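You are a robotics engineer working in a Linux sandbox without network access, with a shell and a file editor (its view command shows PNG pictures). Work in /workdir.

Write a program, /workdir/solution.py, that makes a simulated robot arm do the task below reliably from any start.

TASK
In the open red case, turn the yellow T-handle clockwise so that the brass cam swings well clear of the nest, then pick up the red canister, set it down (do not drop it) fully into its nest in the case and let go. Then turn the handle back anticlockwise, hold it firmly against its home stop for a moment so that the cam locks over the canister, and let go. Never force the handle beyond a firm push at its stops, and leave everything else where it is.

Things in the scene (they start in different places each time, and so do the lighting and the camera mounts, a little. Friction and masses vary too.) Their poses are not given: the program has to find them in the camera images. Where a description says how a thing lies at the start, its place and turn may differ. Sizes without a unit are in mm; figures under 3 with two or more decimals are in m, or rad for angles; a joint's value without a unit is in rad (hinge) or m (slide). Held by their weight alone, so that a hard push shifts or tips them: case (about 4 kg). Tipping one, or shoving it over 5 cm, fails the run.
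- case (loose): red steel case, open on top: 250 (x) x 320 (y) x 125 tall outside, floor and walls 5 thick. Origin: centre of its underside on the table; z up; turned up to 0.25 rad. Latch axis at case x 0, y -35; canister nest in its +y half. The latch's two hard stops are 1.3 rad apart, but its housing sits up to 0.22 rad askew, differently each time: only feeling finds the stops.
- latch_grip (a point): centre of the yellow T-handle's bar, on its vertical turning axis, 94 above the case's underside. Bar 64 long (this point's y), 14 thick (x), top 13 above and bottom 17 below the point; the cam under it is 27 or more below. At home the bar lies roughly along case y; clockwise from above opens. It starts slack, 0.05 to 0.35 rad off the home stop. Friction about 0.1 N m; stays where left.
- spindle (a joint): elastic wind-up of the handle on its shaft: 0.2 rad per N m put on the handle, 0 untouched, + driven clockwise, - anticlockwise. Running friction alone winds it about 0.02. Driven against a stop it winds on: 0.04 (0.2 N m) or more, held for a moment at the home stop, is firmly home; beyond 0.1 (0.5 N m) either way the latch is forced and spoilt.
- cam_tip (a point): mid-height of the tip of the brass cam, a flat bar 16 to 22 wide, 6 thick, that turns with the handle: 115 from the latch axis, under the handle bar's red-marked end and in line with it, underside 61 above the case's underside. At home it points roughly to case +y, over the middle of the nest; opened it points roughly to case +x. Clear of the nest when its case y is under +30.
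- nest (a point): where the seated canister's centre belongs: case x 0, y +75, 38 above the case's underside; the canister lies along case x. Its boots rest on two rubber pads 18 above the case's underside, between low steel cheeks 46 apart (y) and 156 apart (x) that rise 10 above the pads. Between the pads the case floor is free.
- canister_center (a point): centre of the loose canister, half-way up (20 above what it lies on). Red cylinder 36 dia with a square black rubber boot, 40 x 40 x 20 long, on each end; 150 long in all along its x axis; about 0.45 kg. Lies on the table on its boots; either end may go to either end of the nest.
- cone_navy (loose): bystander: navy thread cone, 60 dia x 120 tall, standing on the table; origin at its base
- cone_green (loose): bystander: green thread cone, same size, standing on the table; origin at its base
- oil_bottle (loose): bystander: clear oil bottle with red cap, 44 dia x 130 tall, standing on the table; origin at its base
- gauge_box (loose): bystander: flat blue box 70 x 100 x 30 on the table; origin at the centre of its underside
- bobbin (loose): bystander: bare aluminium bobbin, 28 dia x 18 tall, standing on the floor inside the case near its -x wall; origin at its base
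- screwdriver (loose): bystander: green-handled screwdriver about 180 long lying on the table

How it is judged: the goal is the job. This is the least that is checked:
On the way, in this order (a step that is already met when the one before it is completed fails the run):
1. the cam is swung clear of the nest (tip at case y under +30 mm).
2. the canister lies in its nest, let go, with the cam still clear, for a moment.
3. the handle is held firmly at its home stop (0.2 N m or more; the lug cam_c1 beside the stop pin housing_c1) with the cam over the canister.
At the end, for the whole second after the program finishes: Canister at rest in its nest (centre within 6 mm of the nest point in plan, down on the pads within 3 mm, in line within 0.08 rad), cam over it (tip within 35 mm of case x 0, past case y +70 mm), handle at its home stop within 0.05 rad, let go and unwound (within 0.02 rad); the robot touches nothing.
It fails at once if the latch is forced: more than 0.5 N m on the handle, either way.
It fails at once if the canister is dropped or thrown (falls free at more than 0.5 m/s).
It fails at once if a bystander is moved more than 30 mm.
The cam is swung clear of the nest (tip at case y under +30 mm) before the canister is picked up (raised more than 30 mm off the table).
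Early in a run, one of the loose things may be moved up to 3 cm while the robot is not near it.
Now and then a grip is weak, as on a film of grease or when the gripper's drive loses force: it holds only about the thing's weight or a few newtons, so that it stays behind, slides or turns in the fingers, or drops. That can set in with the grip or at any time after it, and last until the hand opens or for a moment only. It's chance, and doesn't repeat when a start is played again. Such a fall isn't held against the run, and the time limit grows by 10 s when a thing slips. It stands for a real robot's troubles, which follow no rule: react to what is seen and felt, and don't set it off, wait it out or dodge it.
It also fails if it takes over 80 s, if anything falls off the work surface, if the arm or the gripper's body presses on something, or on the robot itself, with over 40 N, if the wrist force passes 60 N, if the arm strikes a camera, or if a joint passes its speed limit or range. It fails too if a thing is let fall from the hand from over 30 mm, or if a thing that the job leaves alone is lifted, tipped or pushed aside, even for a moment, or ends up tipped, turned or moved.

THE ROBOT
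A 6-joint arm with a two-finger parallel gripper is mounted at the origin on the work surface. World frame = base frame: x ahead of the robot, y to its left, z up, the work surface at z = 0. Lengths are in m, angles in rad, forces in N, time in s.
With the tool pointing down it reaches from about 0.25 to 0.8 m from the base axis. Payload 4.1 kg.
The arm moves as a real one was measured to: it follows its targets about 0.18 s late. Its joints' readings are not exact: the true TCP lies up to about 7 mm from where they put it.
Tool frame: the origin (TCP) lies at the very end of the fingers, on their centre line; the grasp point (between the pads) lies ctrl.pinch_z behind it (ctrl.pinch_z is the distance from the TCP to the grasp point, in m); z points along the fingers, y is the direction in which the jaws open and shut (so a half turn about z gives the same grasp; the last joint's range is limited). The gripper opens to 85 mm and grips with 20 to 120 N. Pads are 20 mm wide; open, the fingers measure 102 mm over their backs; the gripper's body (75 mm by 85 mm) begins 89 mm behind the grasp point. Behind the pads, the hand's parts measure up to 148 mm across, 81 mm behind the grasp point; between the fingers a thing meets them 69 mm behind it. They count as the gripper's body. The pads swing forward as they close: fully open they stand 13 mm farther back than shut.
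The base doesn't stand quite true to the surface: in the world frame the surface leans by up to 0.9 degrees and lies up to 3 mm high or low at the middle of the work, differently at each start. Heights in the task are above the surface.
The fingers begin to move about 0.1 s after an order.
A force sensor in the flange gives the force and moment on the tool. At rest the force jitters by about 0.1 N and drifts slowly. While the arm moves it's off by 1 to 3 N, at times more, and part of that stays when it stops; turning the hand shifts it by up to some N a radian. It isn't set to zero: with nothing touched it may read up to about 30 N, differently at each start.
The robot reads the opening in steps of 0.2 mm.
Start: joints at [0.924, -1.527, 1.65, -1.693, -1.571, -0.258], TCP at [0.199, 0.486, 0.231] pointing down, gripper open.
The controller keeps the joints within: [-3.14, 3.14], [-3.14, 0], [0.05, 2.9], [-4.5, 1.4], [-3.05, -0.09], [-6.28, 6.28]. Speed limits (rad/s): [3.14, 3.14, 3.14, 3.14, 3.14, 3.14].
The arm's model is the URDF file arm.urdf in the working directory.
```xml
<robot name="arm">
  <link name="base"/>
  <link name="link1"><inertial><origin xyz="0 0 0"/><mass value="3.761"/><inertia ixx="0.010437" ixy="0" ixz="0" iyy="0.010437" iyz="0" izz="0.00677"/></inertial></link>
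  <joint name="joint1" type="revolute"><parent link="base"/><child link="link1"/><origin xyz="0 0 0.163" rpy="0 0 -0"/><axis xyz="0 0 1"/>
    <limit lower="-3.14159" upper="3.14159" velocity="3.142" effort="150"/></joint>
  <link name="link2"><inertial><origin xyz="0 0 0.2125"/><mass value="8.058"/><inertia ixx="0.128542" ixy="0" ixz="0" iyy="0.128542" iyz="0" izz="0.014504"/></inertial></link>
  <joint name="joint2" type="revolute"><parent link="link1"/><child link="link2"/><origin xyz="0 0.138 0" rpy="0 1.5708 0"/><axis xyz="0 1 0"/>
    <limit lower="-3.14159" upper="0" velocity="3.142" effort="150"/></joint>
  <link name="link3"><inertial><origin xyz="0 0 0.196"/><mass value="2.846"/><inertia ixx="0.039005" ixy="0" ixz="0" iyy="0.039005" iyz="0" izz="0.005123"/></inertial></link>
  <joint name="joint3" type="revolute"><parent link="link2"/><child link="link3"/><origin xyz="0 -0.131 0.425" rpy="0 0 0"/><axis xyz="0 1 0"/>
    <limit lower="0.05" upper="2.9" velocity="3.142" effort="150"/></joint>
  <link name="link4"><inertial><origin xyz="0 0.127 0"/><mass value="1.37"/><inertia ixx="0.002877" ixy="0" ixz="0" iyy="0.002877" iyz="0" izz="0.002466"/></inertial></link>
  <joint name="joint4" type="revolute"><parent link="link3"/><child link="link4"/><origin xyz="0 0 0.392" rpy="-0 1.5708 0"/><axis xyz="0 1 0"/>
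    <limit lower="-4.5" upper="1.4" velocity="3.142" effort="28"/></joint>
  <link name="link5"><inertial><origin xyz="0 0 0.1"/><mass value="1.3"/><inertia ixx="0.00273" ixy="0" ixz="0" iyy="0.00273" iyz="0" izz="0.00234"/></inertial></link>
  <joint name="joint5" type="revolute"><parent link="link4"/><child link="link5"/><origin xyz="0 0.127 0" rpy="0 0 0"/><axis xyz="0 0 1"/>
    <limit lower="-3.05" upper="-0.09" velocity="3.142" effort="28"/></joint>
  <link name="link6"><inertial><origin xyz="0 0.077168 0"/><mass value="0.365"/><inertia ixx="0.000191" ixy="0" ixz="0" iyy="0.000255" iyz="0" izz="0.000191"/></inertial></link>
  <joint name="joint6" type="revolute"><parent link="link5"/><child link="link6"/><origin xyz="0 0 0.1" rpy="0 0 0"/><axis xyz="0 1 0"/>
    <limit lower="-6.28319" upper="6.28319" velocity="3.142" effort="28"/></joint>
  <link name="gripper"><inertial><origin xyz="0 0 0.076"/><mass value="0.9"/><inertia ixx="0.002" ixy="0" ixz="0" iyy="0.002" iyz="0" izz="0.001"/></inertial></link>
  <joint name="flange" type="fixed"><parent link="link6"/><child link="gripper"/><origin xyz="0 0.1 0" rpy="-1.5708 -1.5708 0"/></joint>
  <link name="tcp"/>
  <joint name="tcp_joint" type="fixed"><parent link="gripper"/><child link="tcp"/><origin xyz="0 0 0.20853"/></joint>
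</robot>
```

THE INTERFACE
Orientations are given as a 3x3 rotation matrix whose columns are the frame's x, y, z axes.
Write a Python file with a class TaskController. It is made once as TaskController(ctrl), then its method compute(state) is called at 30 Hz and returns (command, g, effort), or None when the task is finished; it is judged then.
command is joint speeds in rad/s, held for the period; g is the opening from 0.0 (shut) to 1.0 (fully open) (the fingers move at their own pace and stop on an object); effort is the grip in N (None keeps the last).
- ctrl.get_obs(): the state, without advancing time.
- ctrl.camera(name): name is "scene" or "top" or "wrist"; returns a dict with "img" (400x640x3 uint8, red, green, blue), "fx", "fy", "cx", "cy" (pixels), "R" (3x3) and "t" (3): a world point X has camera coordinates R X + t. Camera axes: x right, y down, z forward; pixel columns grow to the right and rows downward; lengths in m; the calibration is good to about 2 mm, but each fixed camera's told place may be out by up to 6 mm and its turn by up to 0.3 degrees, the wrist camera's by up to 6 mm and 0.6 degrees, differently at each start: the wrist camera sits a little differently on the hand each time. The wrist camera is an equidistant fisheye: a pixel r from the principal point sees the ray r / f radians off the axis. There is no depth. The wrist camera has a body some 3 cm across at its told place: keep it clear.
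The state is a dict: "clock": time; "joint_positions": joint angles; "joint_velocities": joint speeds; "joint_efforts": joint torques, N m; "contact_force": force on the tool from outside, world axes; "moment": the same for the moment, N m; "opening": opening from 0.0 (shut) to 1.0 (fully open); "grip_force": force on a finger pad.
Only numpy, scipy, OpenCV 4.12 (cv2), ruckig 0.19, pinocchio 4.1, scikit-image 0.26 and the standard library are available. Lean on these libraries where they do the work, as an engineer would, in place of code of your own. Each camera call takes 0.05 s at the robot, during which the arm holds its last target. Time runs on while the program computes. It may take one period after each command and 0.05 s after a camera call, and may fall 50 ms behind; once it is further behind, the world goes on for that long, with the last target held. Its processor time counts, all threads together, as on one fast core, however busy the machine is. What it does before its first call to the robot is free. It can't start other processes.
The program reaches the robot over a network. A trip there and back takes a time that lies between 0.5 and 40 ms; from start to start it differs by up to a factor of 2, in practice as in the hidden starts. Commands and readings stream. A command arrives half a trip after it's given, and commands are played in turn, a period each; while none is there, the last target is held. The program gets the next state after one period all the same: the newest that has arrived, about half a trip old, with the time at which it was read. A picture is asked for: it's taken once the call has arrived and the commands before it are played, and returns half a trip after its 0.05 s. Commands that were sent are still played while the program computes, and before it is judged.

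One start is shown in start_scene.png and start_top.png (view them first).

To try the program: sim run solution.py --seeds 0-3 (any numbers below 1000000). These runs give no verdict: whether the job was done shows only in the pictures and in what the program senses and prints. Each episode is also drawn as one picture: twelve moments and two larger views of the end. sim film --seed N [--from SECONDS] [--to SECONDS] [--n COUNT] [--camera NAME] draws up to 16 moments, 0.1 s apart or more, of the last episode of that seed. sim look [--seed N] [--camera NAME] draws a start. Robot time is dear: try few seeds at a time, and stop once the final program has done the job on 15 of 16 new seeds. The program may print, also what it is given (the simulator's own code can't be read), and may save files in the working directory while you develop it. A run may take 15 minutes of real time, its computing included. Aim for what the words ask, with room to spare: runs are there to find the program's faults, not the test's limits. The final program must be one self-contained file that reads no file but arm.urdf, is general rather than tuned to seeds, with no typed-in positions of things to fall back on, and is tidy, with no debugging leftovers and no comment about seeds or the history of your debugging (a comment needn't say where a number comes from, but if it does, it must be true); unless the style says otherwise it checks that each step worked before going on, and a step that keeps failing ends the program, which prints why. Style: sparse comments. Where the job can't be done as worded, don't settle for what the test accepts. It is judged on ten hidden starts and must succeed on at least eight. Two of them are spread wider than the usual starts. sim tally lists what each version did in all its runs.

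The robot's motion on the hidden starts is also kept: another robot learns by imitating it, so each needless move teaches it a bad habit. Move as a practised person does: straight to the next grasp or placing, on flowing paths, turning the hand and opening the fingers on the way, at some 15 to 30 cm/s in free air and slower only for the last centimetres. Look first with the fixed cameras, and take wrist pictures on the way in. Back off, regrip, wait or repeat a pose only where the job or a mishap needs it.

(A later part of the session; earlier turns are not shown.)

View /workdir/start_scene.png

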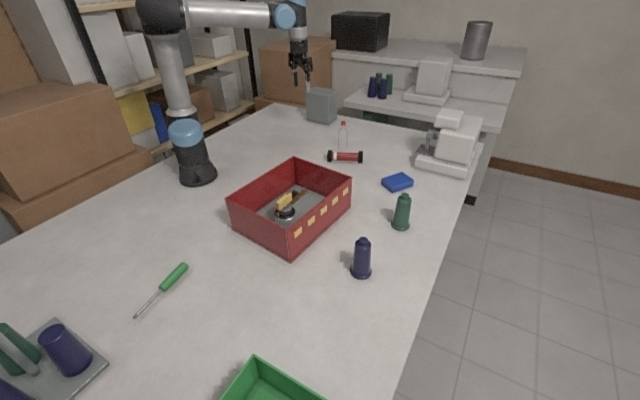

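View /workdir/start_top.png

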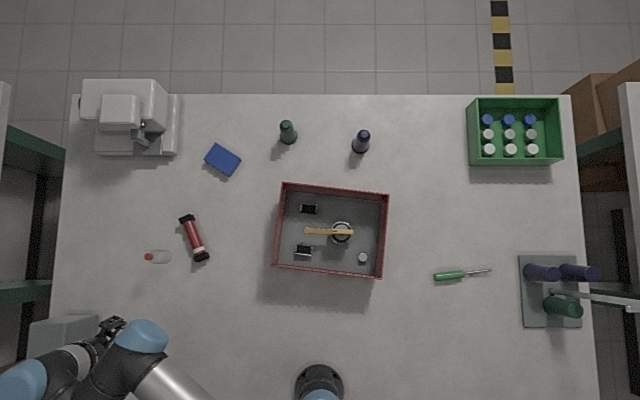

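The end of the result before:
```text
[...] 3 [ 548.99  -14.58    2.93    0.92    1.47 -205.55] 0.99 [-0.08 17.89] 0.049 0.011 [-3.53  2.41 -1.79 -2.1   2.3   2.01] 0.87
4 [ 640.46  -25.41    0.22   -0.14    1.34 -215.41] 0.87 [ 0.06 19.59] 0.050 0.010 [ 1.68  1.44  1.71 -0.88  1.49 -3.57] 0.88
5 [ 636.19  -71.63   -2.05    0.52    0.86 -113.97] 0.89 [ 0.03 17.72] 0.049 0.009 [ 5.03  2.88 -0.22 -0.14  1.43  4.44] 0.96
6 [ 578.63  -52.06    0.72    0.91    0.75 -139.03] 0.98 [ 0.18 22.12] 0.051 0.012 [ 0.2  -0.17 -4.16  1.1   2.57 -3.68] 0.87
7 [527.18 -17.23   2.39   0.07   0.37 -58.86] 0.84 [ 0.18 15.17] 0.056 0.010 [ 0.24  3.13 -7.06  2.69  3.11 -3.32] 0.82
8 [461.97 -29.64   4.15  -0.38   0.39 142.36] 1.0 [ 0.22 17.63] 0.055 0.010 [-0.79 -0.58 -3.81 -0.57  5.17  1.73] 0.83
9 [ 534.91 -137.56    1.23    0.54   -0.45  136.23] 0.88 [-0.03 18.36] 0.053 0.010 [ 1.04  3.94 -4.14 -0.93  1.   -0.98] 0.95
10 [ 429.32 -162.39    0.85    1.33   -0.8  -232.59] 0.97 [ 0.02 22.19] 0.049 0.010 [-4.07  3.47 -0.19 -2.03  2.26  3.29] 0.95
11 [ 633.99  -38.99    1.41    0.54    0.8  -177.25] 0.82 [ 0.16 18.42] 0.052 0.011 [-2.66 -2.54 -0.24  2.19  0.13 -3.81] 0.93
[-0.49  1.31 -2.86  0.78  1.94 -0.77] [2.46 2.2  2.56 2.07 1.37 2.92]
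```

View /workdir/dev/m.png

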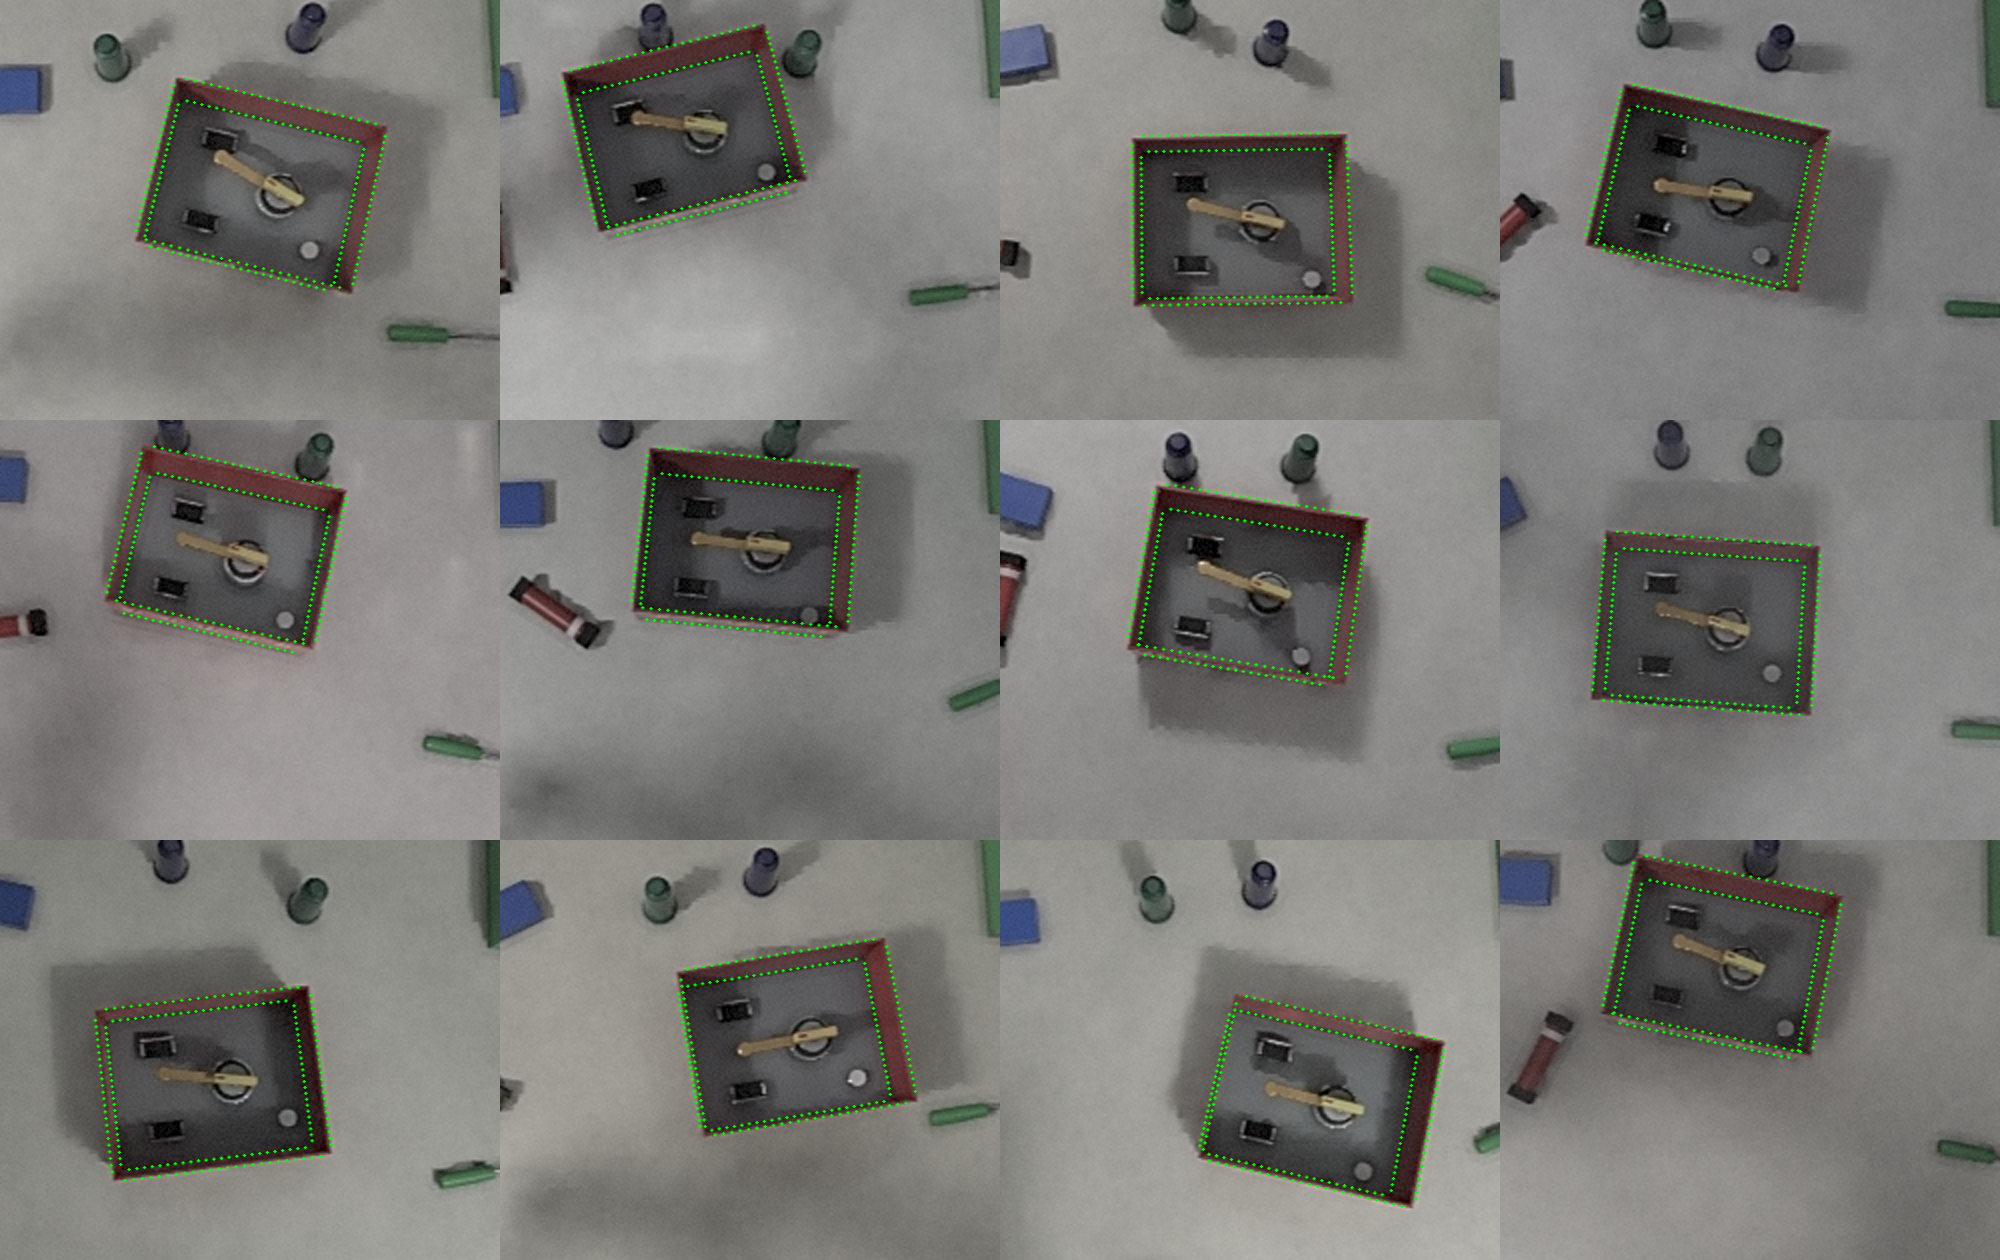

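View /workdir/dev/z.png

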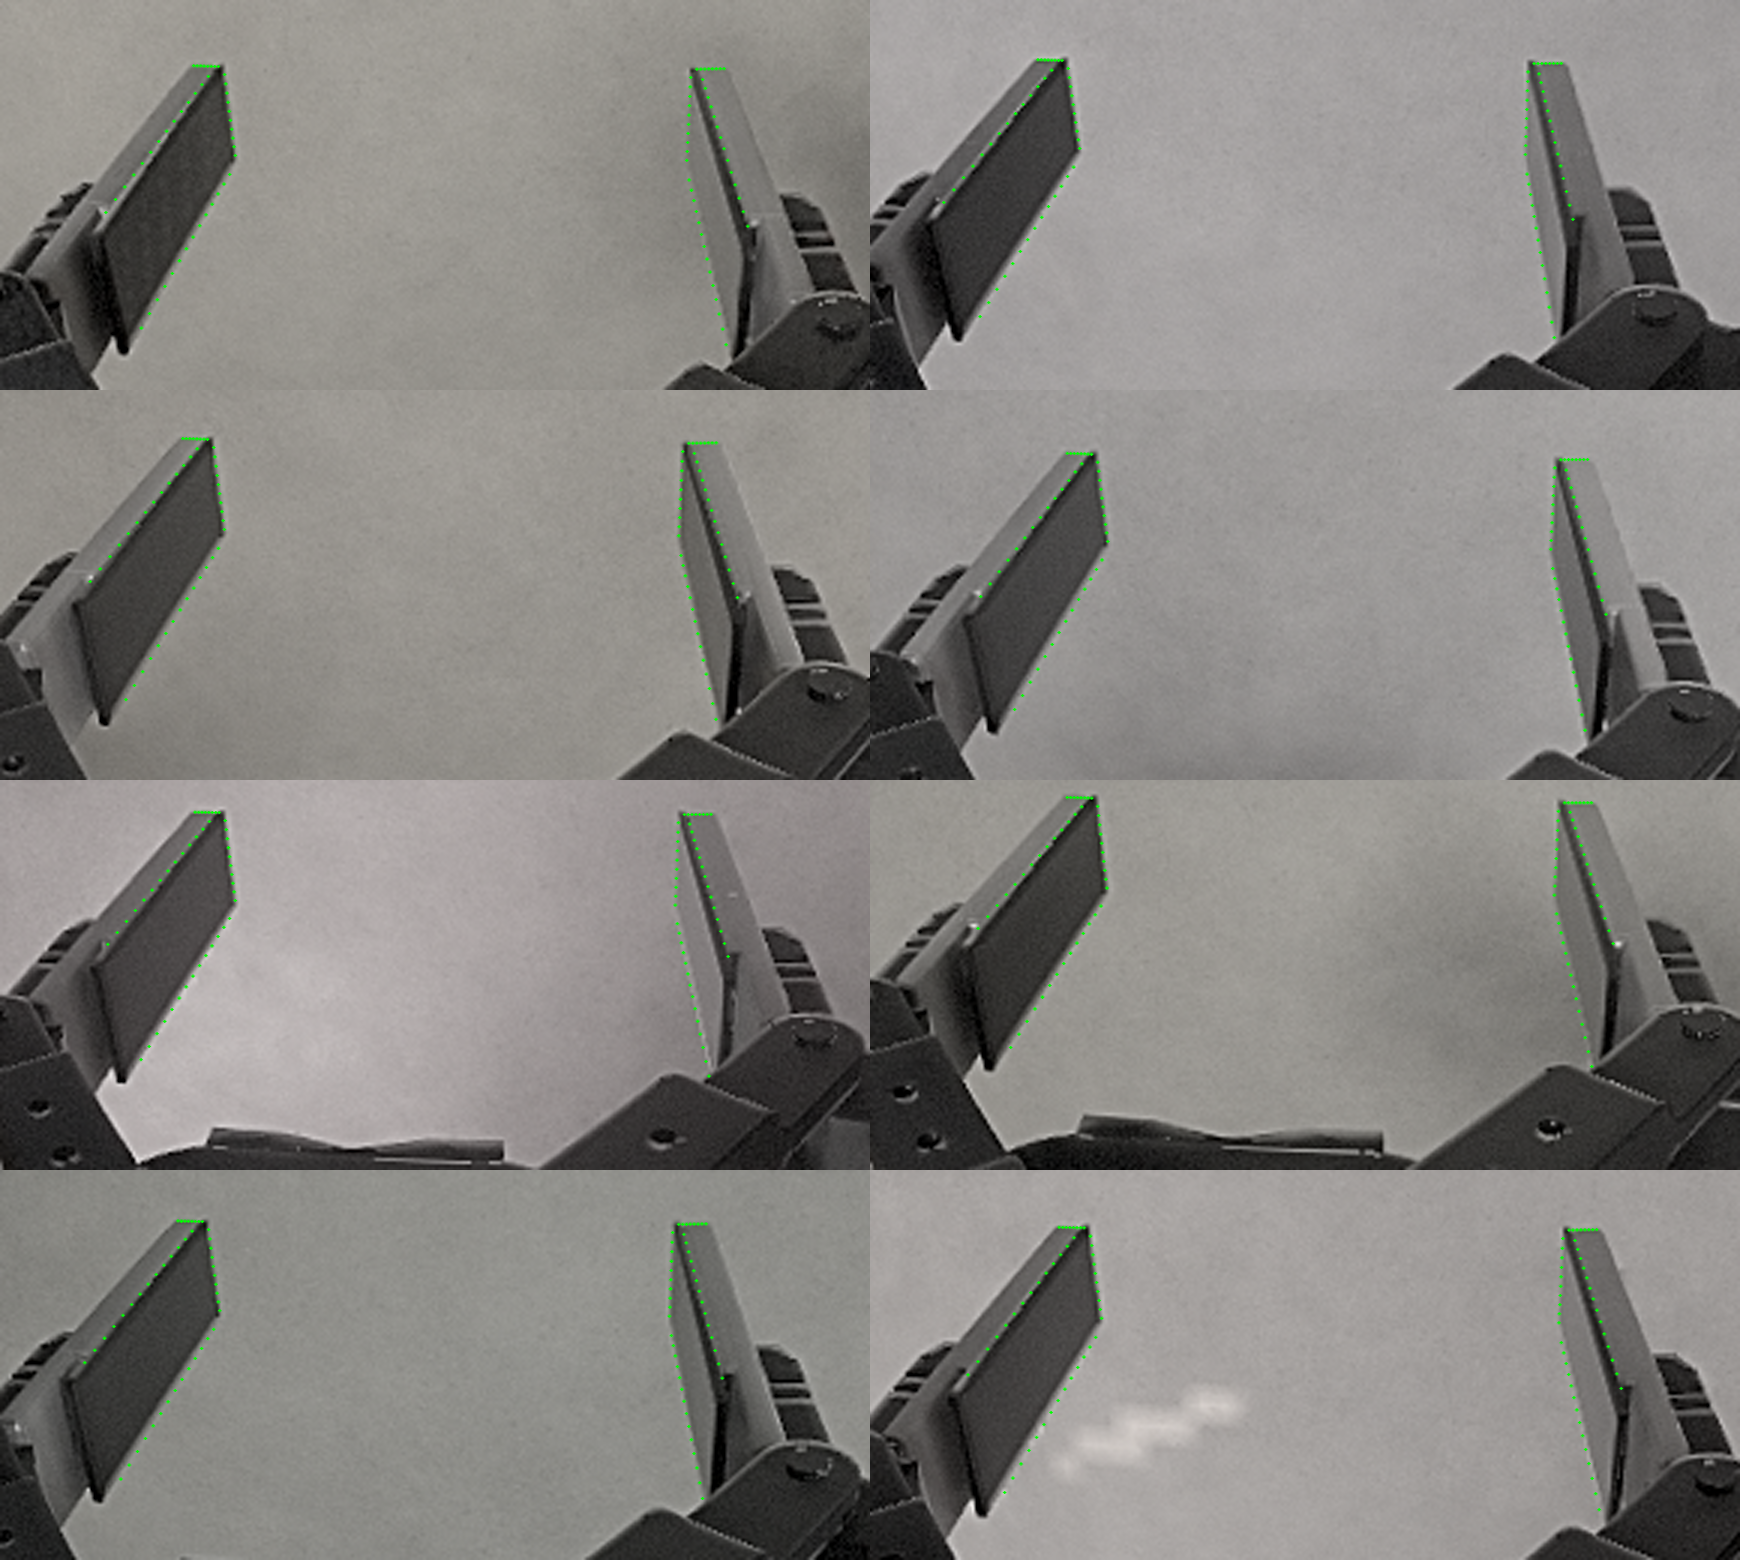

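```bash
cd /workdir; cat > dev/probe_body.py <<'E'

def find_canister(top, case):
    def body(x, y):
        return 1.0 * ((x < 0.05) & (y < 0.016)) - 0.7 * ((x < 0.085) & (y < 0.04) & ((x > 0.062) | (y > 0.026)))
    plan, cells = floor_plan(top, RED, 0.025, 0.005)
    _, pose = best_match(np.clip(plan, 0, 50), cells, 0.005, 0.095, body, np.arange(-np.pi / 2, np.pi / 2, 0.17))
    pose = pose * planar([0, 0, -0.005], 0.0)
    return fit([top], canister_edges, pose, [0.02, 0.02, 0.002, 0.002, 0.002, 0.2], reaches=(4, 3, 2))

class Axes:
    def __init__(self, position, accel, jerk):
        n = len(position)
        self.p, self.v, self.a = np.array(position, float), np.zeros(n), np.zeros(n)
        self.goal, self.left = self.p.copy(), 0.0
        self.solver, self.path, self.plan = Ruckig(n), Trajectory(n), InputParameter(n)
        self.plan.max_acceleration, self.plan.max_jerk = accel, jerk
        self.plan.synchronization = Synchronization.Phase

    def go(self, goal, speed):
        plan, self.goal = self.plan, np.array(goal, float)
        plan.current_position, plan.current_velocity, plan.current_acceleration = self.p, self.v, self.a
        plan.target_position, plan.max_velocity = self.goal, speed
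        self.solver.calculate(plan, self.path)
        self.left = self.path.duration

    def step(self):
        if self.left > 0:
            self.left = max(self.left - DT, 0.0)
            self.p, self.v, self.a = map(np.array, self.path.at_time(self.path.duration - self.left))

import pickle,os
DOWN=np.diag([1.,-1,-1])
class TaskController:
    def __init__(s,c):
        s.c=c;s.m=pin.buildModelFromUrdf('arm.urdf');s.d=s.m.createData();s.f=s.m.getFrameId('tcp')
        s.st=c.get_obs();s.q=s.st['joint_positions'].copy();T=s.fk(s.q)
        s.xy=Axes(T.translation[:2],[.8,.8],[5,5]);s.z=Axes(T.translation[2:],[.8],[5]);s.w=Axes([heading(T)],[4],[30])
        s.g=1;s.e=40;s.log=[];s.pics=[];s.tag='';s.gen=s.run()
    def fk(s,q):
        pin.framesForwardKinematics(s.m,s.d,q);return s.d.oMf[s.f].copy()
    def shot(s,n,tag=''):
        sh=s.c.camera(n);s.pics.append((n,tag,sh,s.st));return View(sh,n=='wrist')
    def compute(s,st):
        s.st=st
        try: next(s.gen)
        except StopIteration:
            i=0
            while os.path.exists(f'dev/p{i}.pkl'): i+=1
            pickle.dump((s.log,s.pics),open(f'dev/p{i}.pkl','wb'));return None
        for a in(s.xy,s.z,s.w):a.step()
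        G=planar([*s.xy.p,*s.z.p],s.w.p[0])*pin.SE3(DOWN,np.zeros(3));q=s.q.copy()
        for _ in range(3):
            e=pin.log6(s.fk(q).inverse()*G).vector
            q+=np.linalg.solve(pin.computeFrameJacobian(s.m,s.d,q,s.f),e)
        v=(q-s.q)/DT;s.q=q;s.log.append(dict(st,qc=q,tag=s.tag))
        return v,s.g,s.e
    def wait(s,t):
        for _ in range(int(t*30)):yield
    def done(s):
        while s.xy.left+s.z.left+s.w.left>0:yield
    def mz(s): return s.st['moment'][2]
    def run(s):
        top=s.shot('top');case,_=find_case(top);ang,_=handle_angle(top,case);can,sh=find_canister(top,case)
        print(sh)
        w=s.shot('wrist','start');T=s.fk(s.st['joint_positions'])
        p=search(w,pad_edges,T,.009);p,_=fit([w],pad_edges,p,[.004]*3+[.006]*3,T,reaches=(4,3,2,2))
        mount=p.inverse()*w.pose;nom=T.inverse()*w.pose
        yield
        def look(tag):
            v=s.shot('wrist',tag);v.pose=v.pose*nom.inverse()*mount;return v
        g=apply(case,GRIP);s.xy.go(g[:2],[.2,.25]);s.z.go([.17],[.05]);s.w.go([heading(case)+np.pi/2-ang],[1]);s.g=.55
        while s.xy.left>.6:yield
        look('move')
        yield from s.done();yield from s.wait(.5)
        v=look('hover');case=search(v,case_edges,case,.035,.06);case,sh=fit([v],case_edges,case,[.02,.02,.01,.015,.015,.1]);ang,sc=handle_angle(v,case)
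        print(sh,ang,sc)
        g=apply(case,GRIP);s.xy.go(g[:2],[.2,.25]);s.z.go([g[2]+.03],[.1]);s.w.go([heading(case)+np.pi/2-ang],[1])
        yield from s.done();yield from s.wait(.4);look('low')
        s.z.go([g[2]-.014],[.1]);yield from s.done();yield from s.wait(.5);look('at')
        m0=s.mz();s.tag='close';s.g=0;yield from s.wait(1.2);look('grip')
        s.tag='turn';s.w.go([heading(case)+np.pi/2-.9],[.8]);yield from s.done();yield from s.wait(.5)
        s.tag='feel';s.w.go(s.w.p-.8,[.15])
        while s.w.left>0 and abs(s.mz()-m0)<.2:yield
        s.w.go(s.w.p,[.15]);s.tag='hold';yield from s.wait(1);look('open')
        s.w.go(s.w.p+.06,[.15]);s.tag='back';yield from s.wait(1)
        s.g=.55;s.tag='rel';yield from s.wait(.8);look('open2')
        s.z.go([.17],[.2]);yield from s.done();yield from s.wait(.4);look('hover2')
        s.g=.75;s.xy.go(can.translation[:2],[.25,.25]);s.w.go([wrap(heading(can),np.pi)],[1.2]);yield from s.done()
        s.z.go([.09],[.15]);yield from s.wait(.4);look('canmove');yield from s.done();yield from s.wait(.4)
        v=look('can');can=search(v,canister_edges,can,.035,.1);can,sh=fit([v],canister_edges,can,[.02,.02,.01,.015,.015,.1]);print(sh,can.translation)
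        s.xy.go(can.translation[:2],[.25,.25]);s.w.go([wrap(heading(can)-s.w.p[0],np.pi)+s.w.p[0]],[1.2]);s.z.go([can.translation[2]-.012],[.1])
        yield from s.done();yield from s.wait(.4);look('canat');s.g=0;s.e=60;s.tag='cangrip';yield from s.wait(1);look('cangrip')
        s.tag='lift';s.z.go([.165],[.2]);yield from s.done();yield from s.wait(.4);look('lifted')
        n=apply(case,NEST);s.xy.go(n[:2],[.25,.25]);s.w.go([heading(case)],[1.2]);yield from s.done();yield from s.wait(.4);look('nest0');s.shot('top');s.shot('scene')
        s.z.go([n[2]+.05],[.2]);yield from s.done();yield from s.wait(.4);look('nest1')
        s.z.go([n[2]+.01],[.2]);yield from s.done();yield from s.wait(.4);look('nest2')
        f0=s.st['contact_force'][2];s.tag='down';s.z.go([n[2]-.022],[.015])
        while s.z.left>0 and s.st['contact_force'][2]-f0<6:yield
        s.z.go(s.z.p,[.1]);s.tag='seat';print('z',s.fk(s.st['joint_positions']).translation[2]-n[2]);yield from s.wait(.6);look('nest3')
        s.g=.7;yield from s.wait(.7);s.z.go([.15],[.2]);yield from s.done();yield from s.wait(.4);look('after')
E
cat dev/vis.py dev/probe_body.py > dev/probe2.py; sim run dev/probe2.py --seeds 0-2; ls pics
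```

```text
seed 0: ran (37.37 s, 0.05 s of it while the program computed)
  peaks (forces smoothed over 0.04 s; joint_speed as a share of its limit): {'wrist_N': 11.84, 'joint_speed': 0.25}
  printed:
    0.9891304347826086
    0.8072289156626506 0.3206269494628241 28.981487
    0.8152173913043478 [0.54117357 0.39359353 0.01290389]
    z -0.020469137914543183
seed 1: ran (35.38 s)
  peaks (forces smoothed over 0.04 s; joint_speed as a share of its limit): {'wrist_N': 16.3, 'joint_speed': 0.33}
  printed:
    0.9347826086956522
    0.8058823529411765 0.40817756717254033 26.776684
    0.41304347826086957 [0.45779466 0.32172265 0.01397083]
    z -0.00393566056516665
seed 2: ran (34.48 s)
  peaks (forces smoothed over 0.04 s; joint_speed as a share of its limit): {'wrist_N': 34.77, 'joint_speed': 0.53}
  printed:
    0.9891304347826086
    0.8263473053892215 -0.06387253775680227 29.056416
    0.8804347826086957 [0.48050869 0.3265637  0.00814631]
    z -0.017771594235481497
seed 0 drawn, picture: /workdir/pics/film_15_0.png
seed 1 drawn, picture: /workdir/pics/film_15_1.png
seed 2 drawn, picture: /workdir/pics/film_15_2.png
3 run
film_15_0.png
film_15_1.png
film_15_2.png
look_1.png
```

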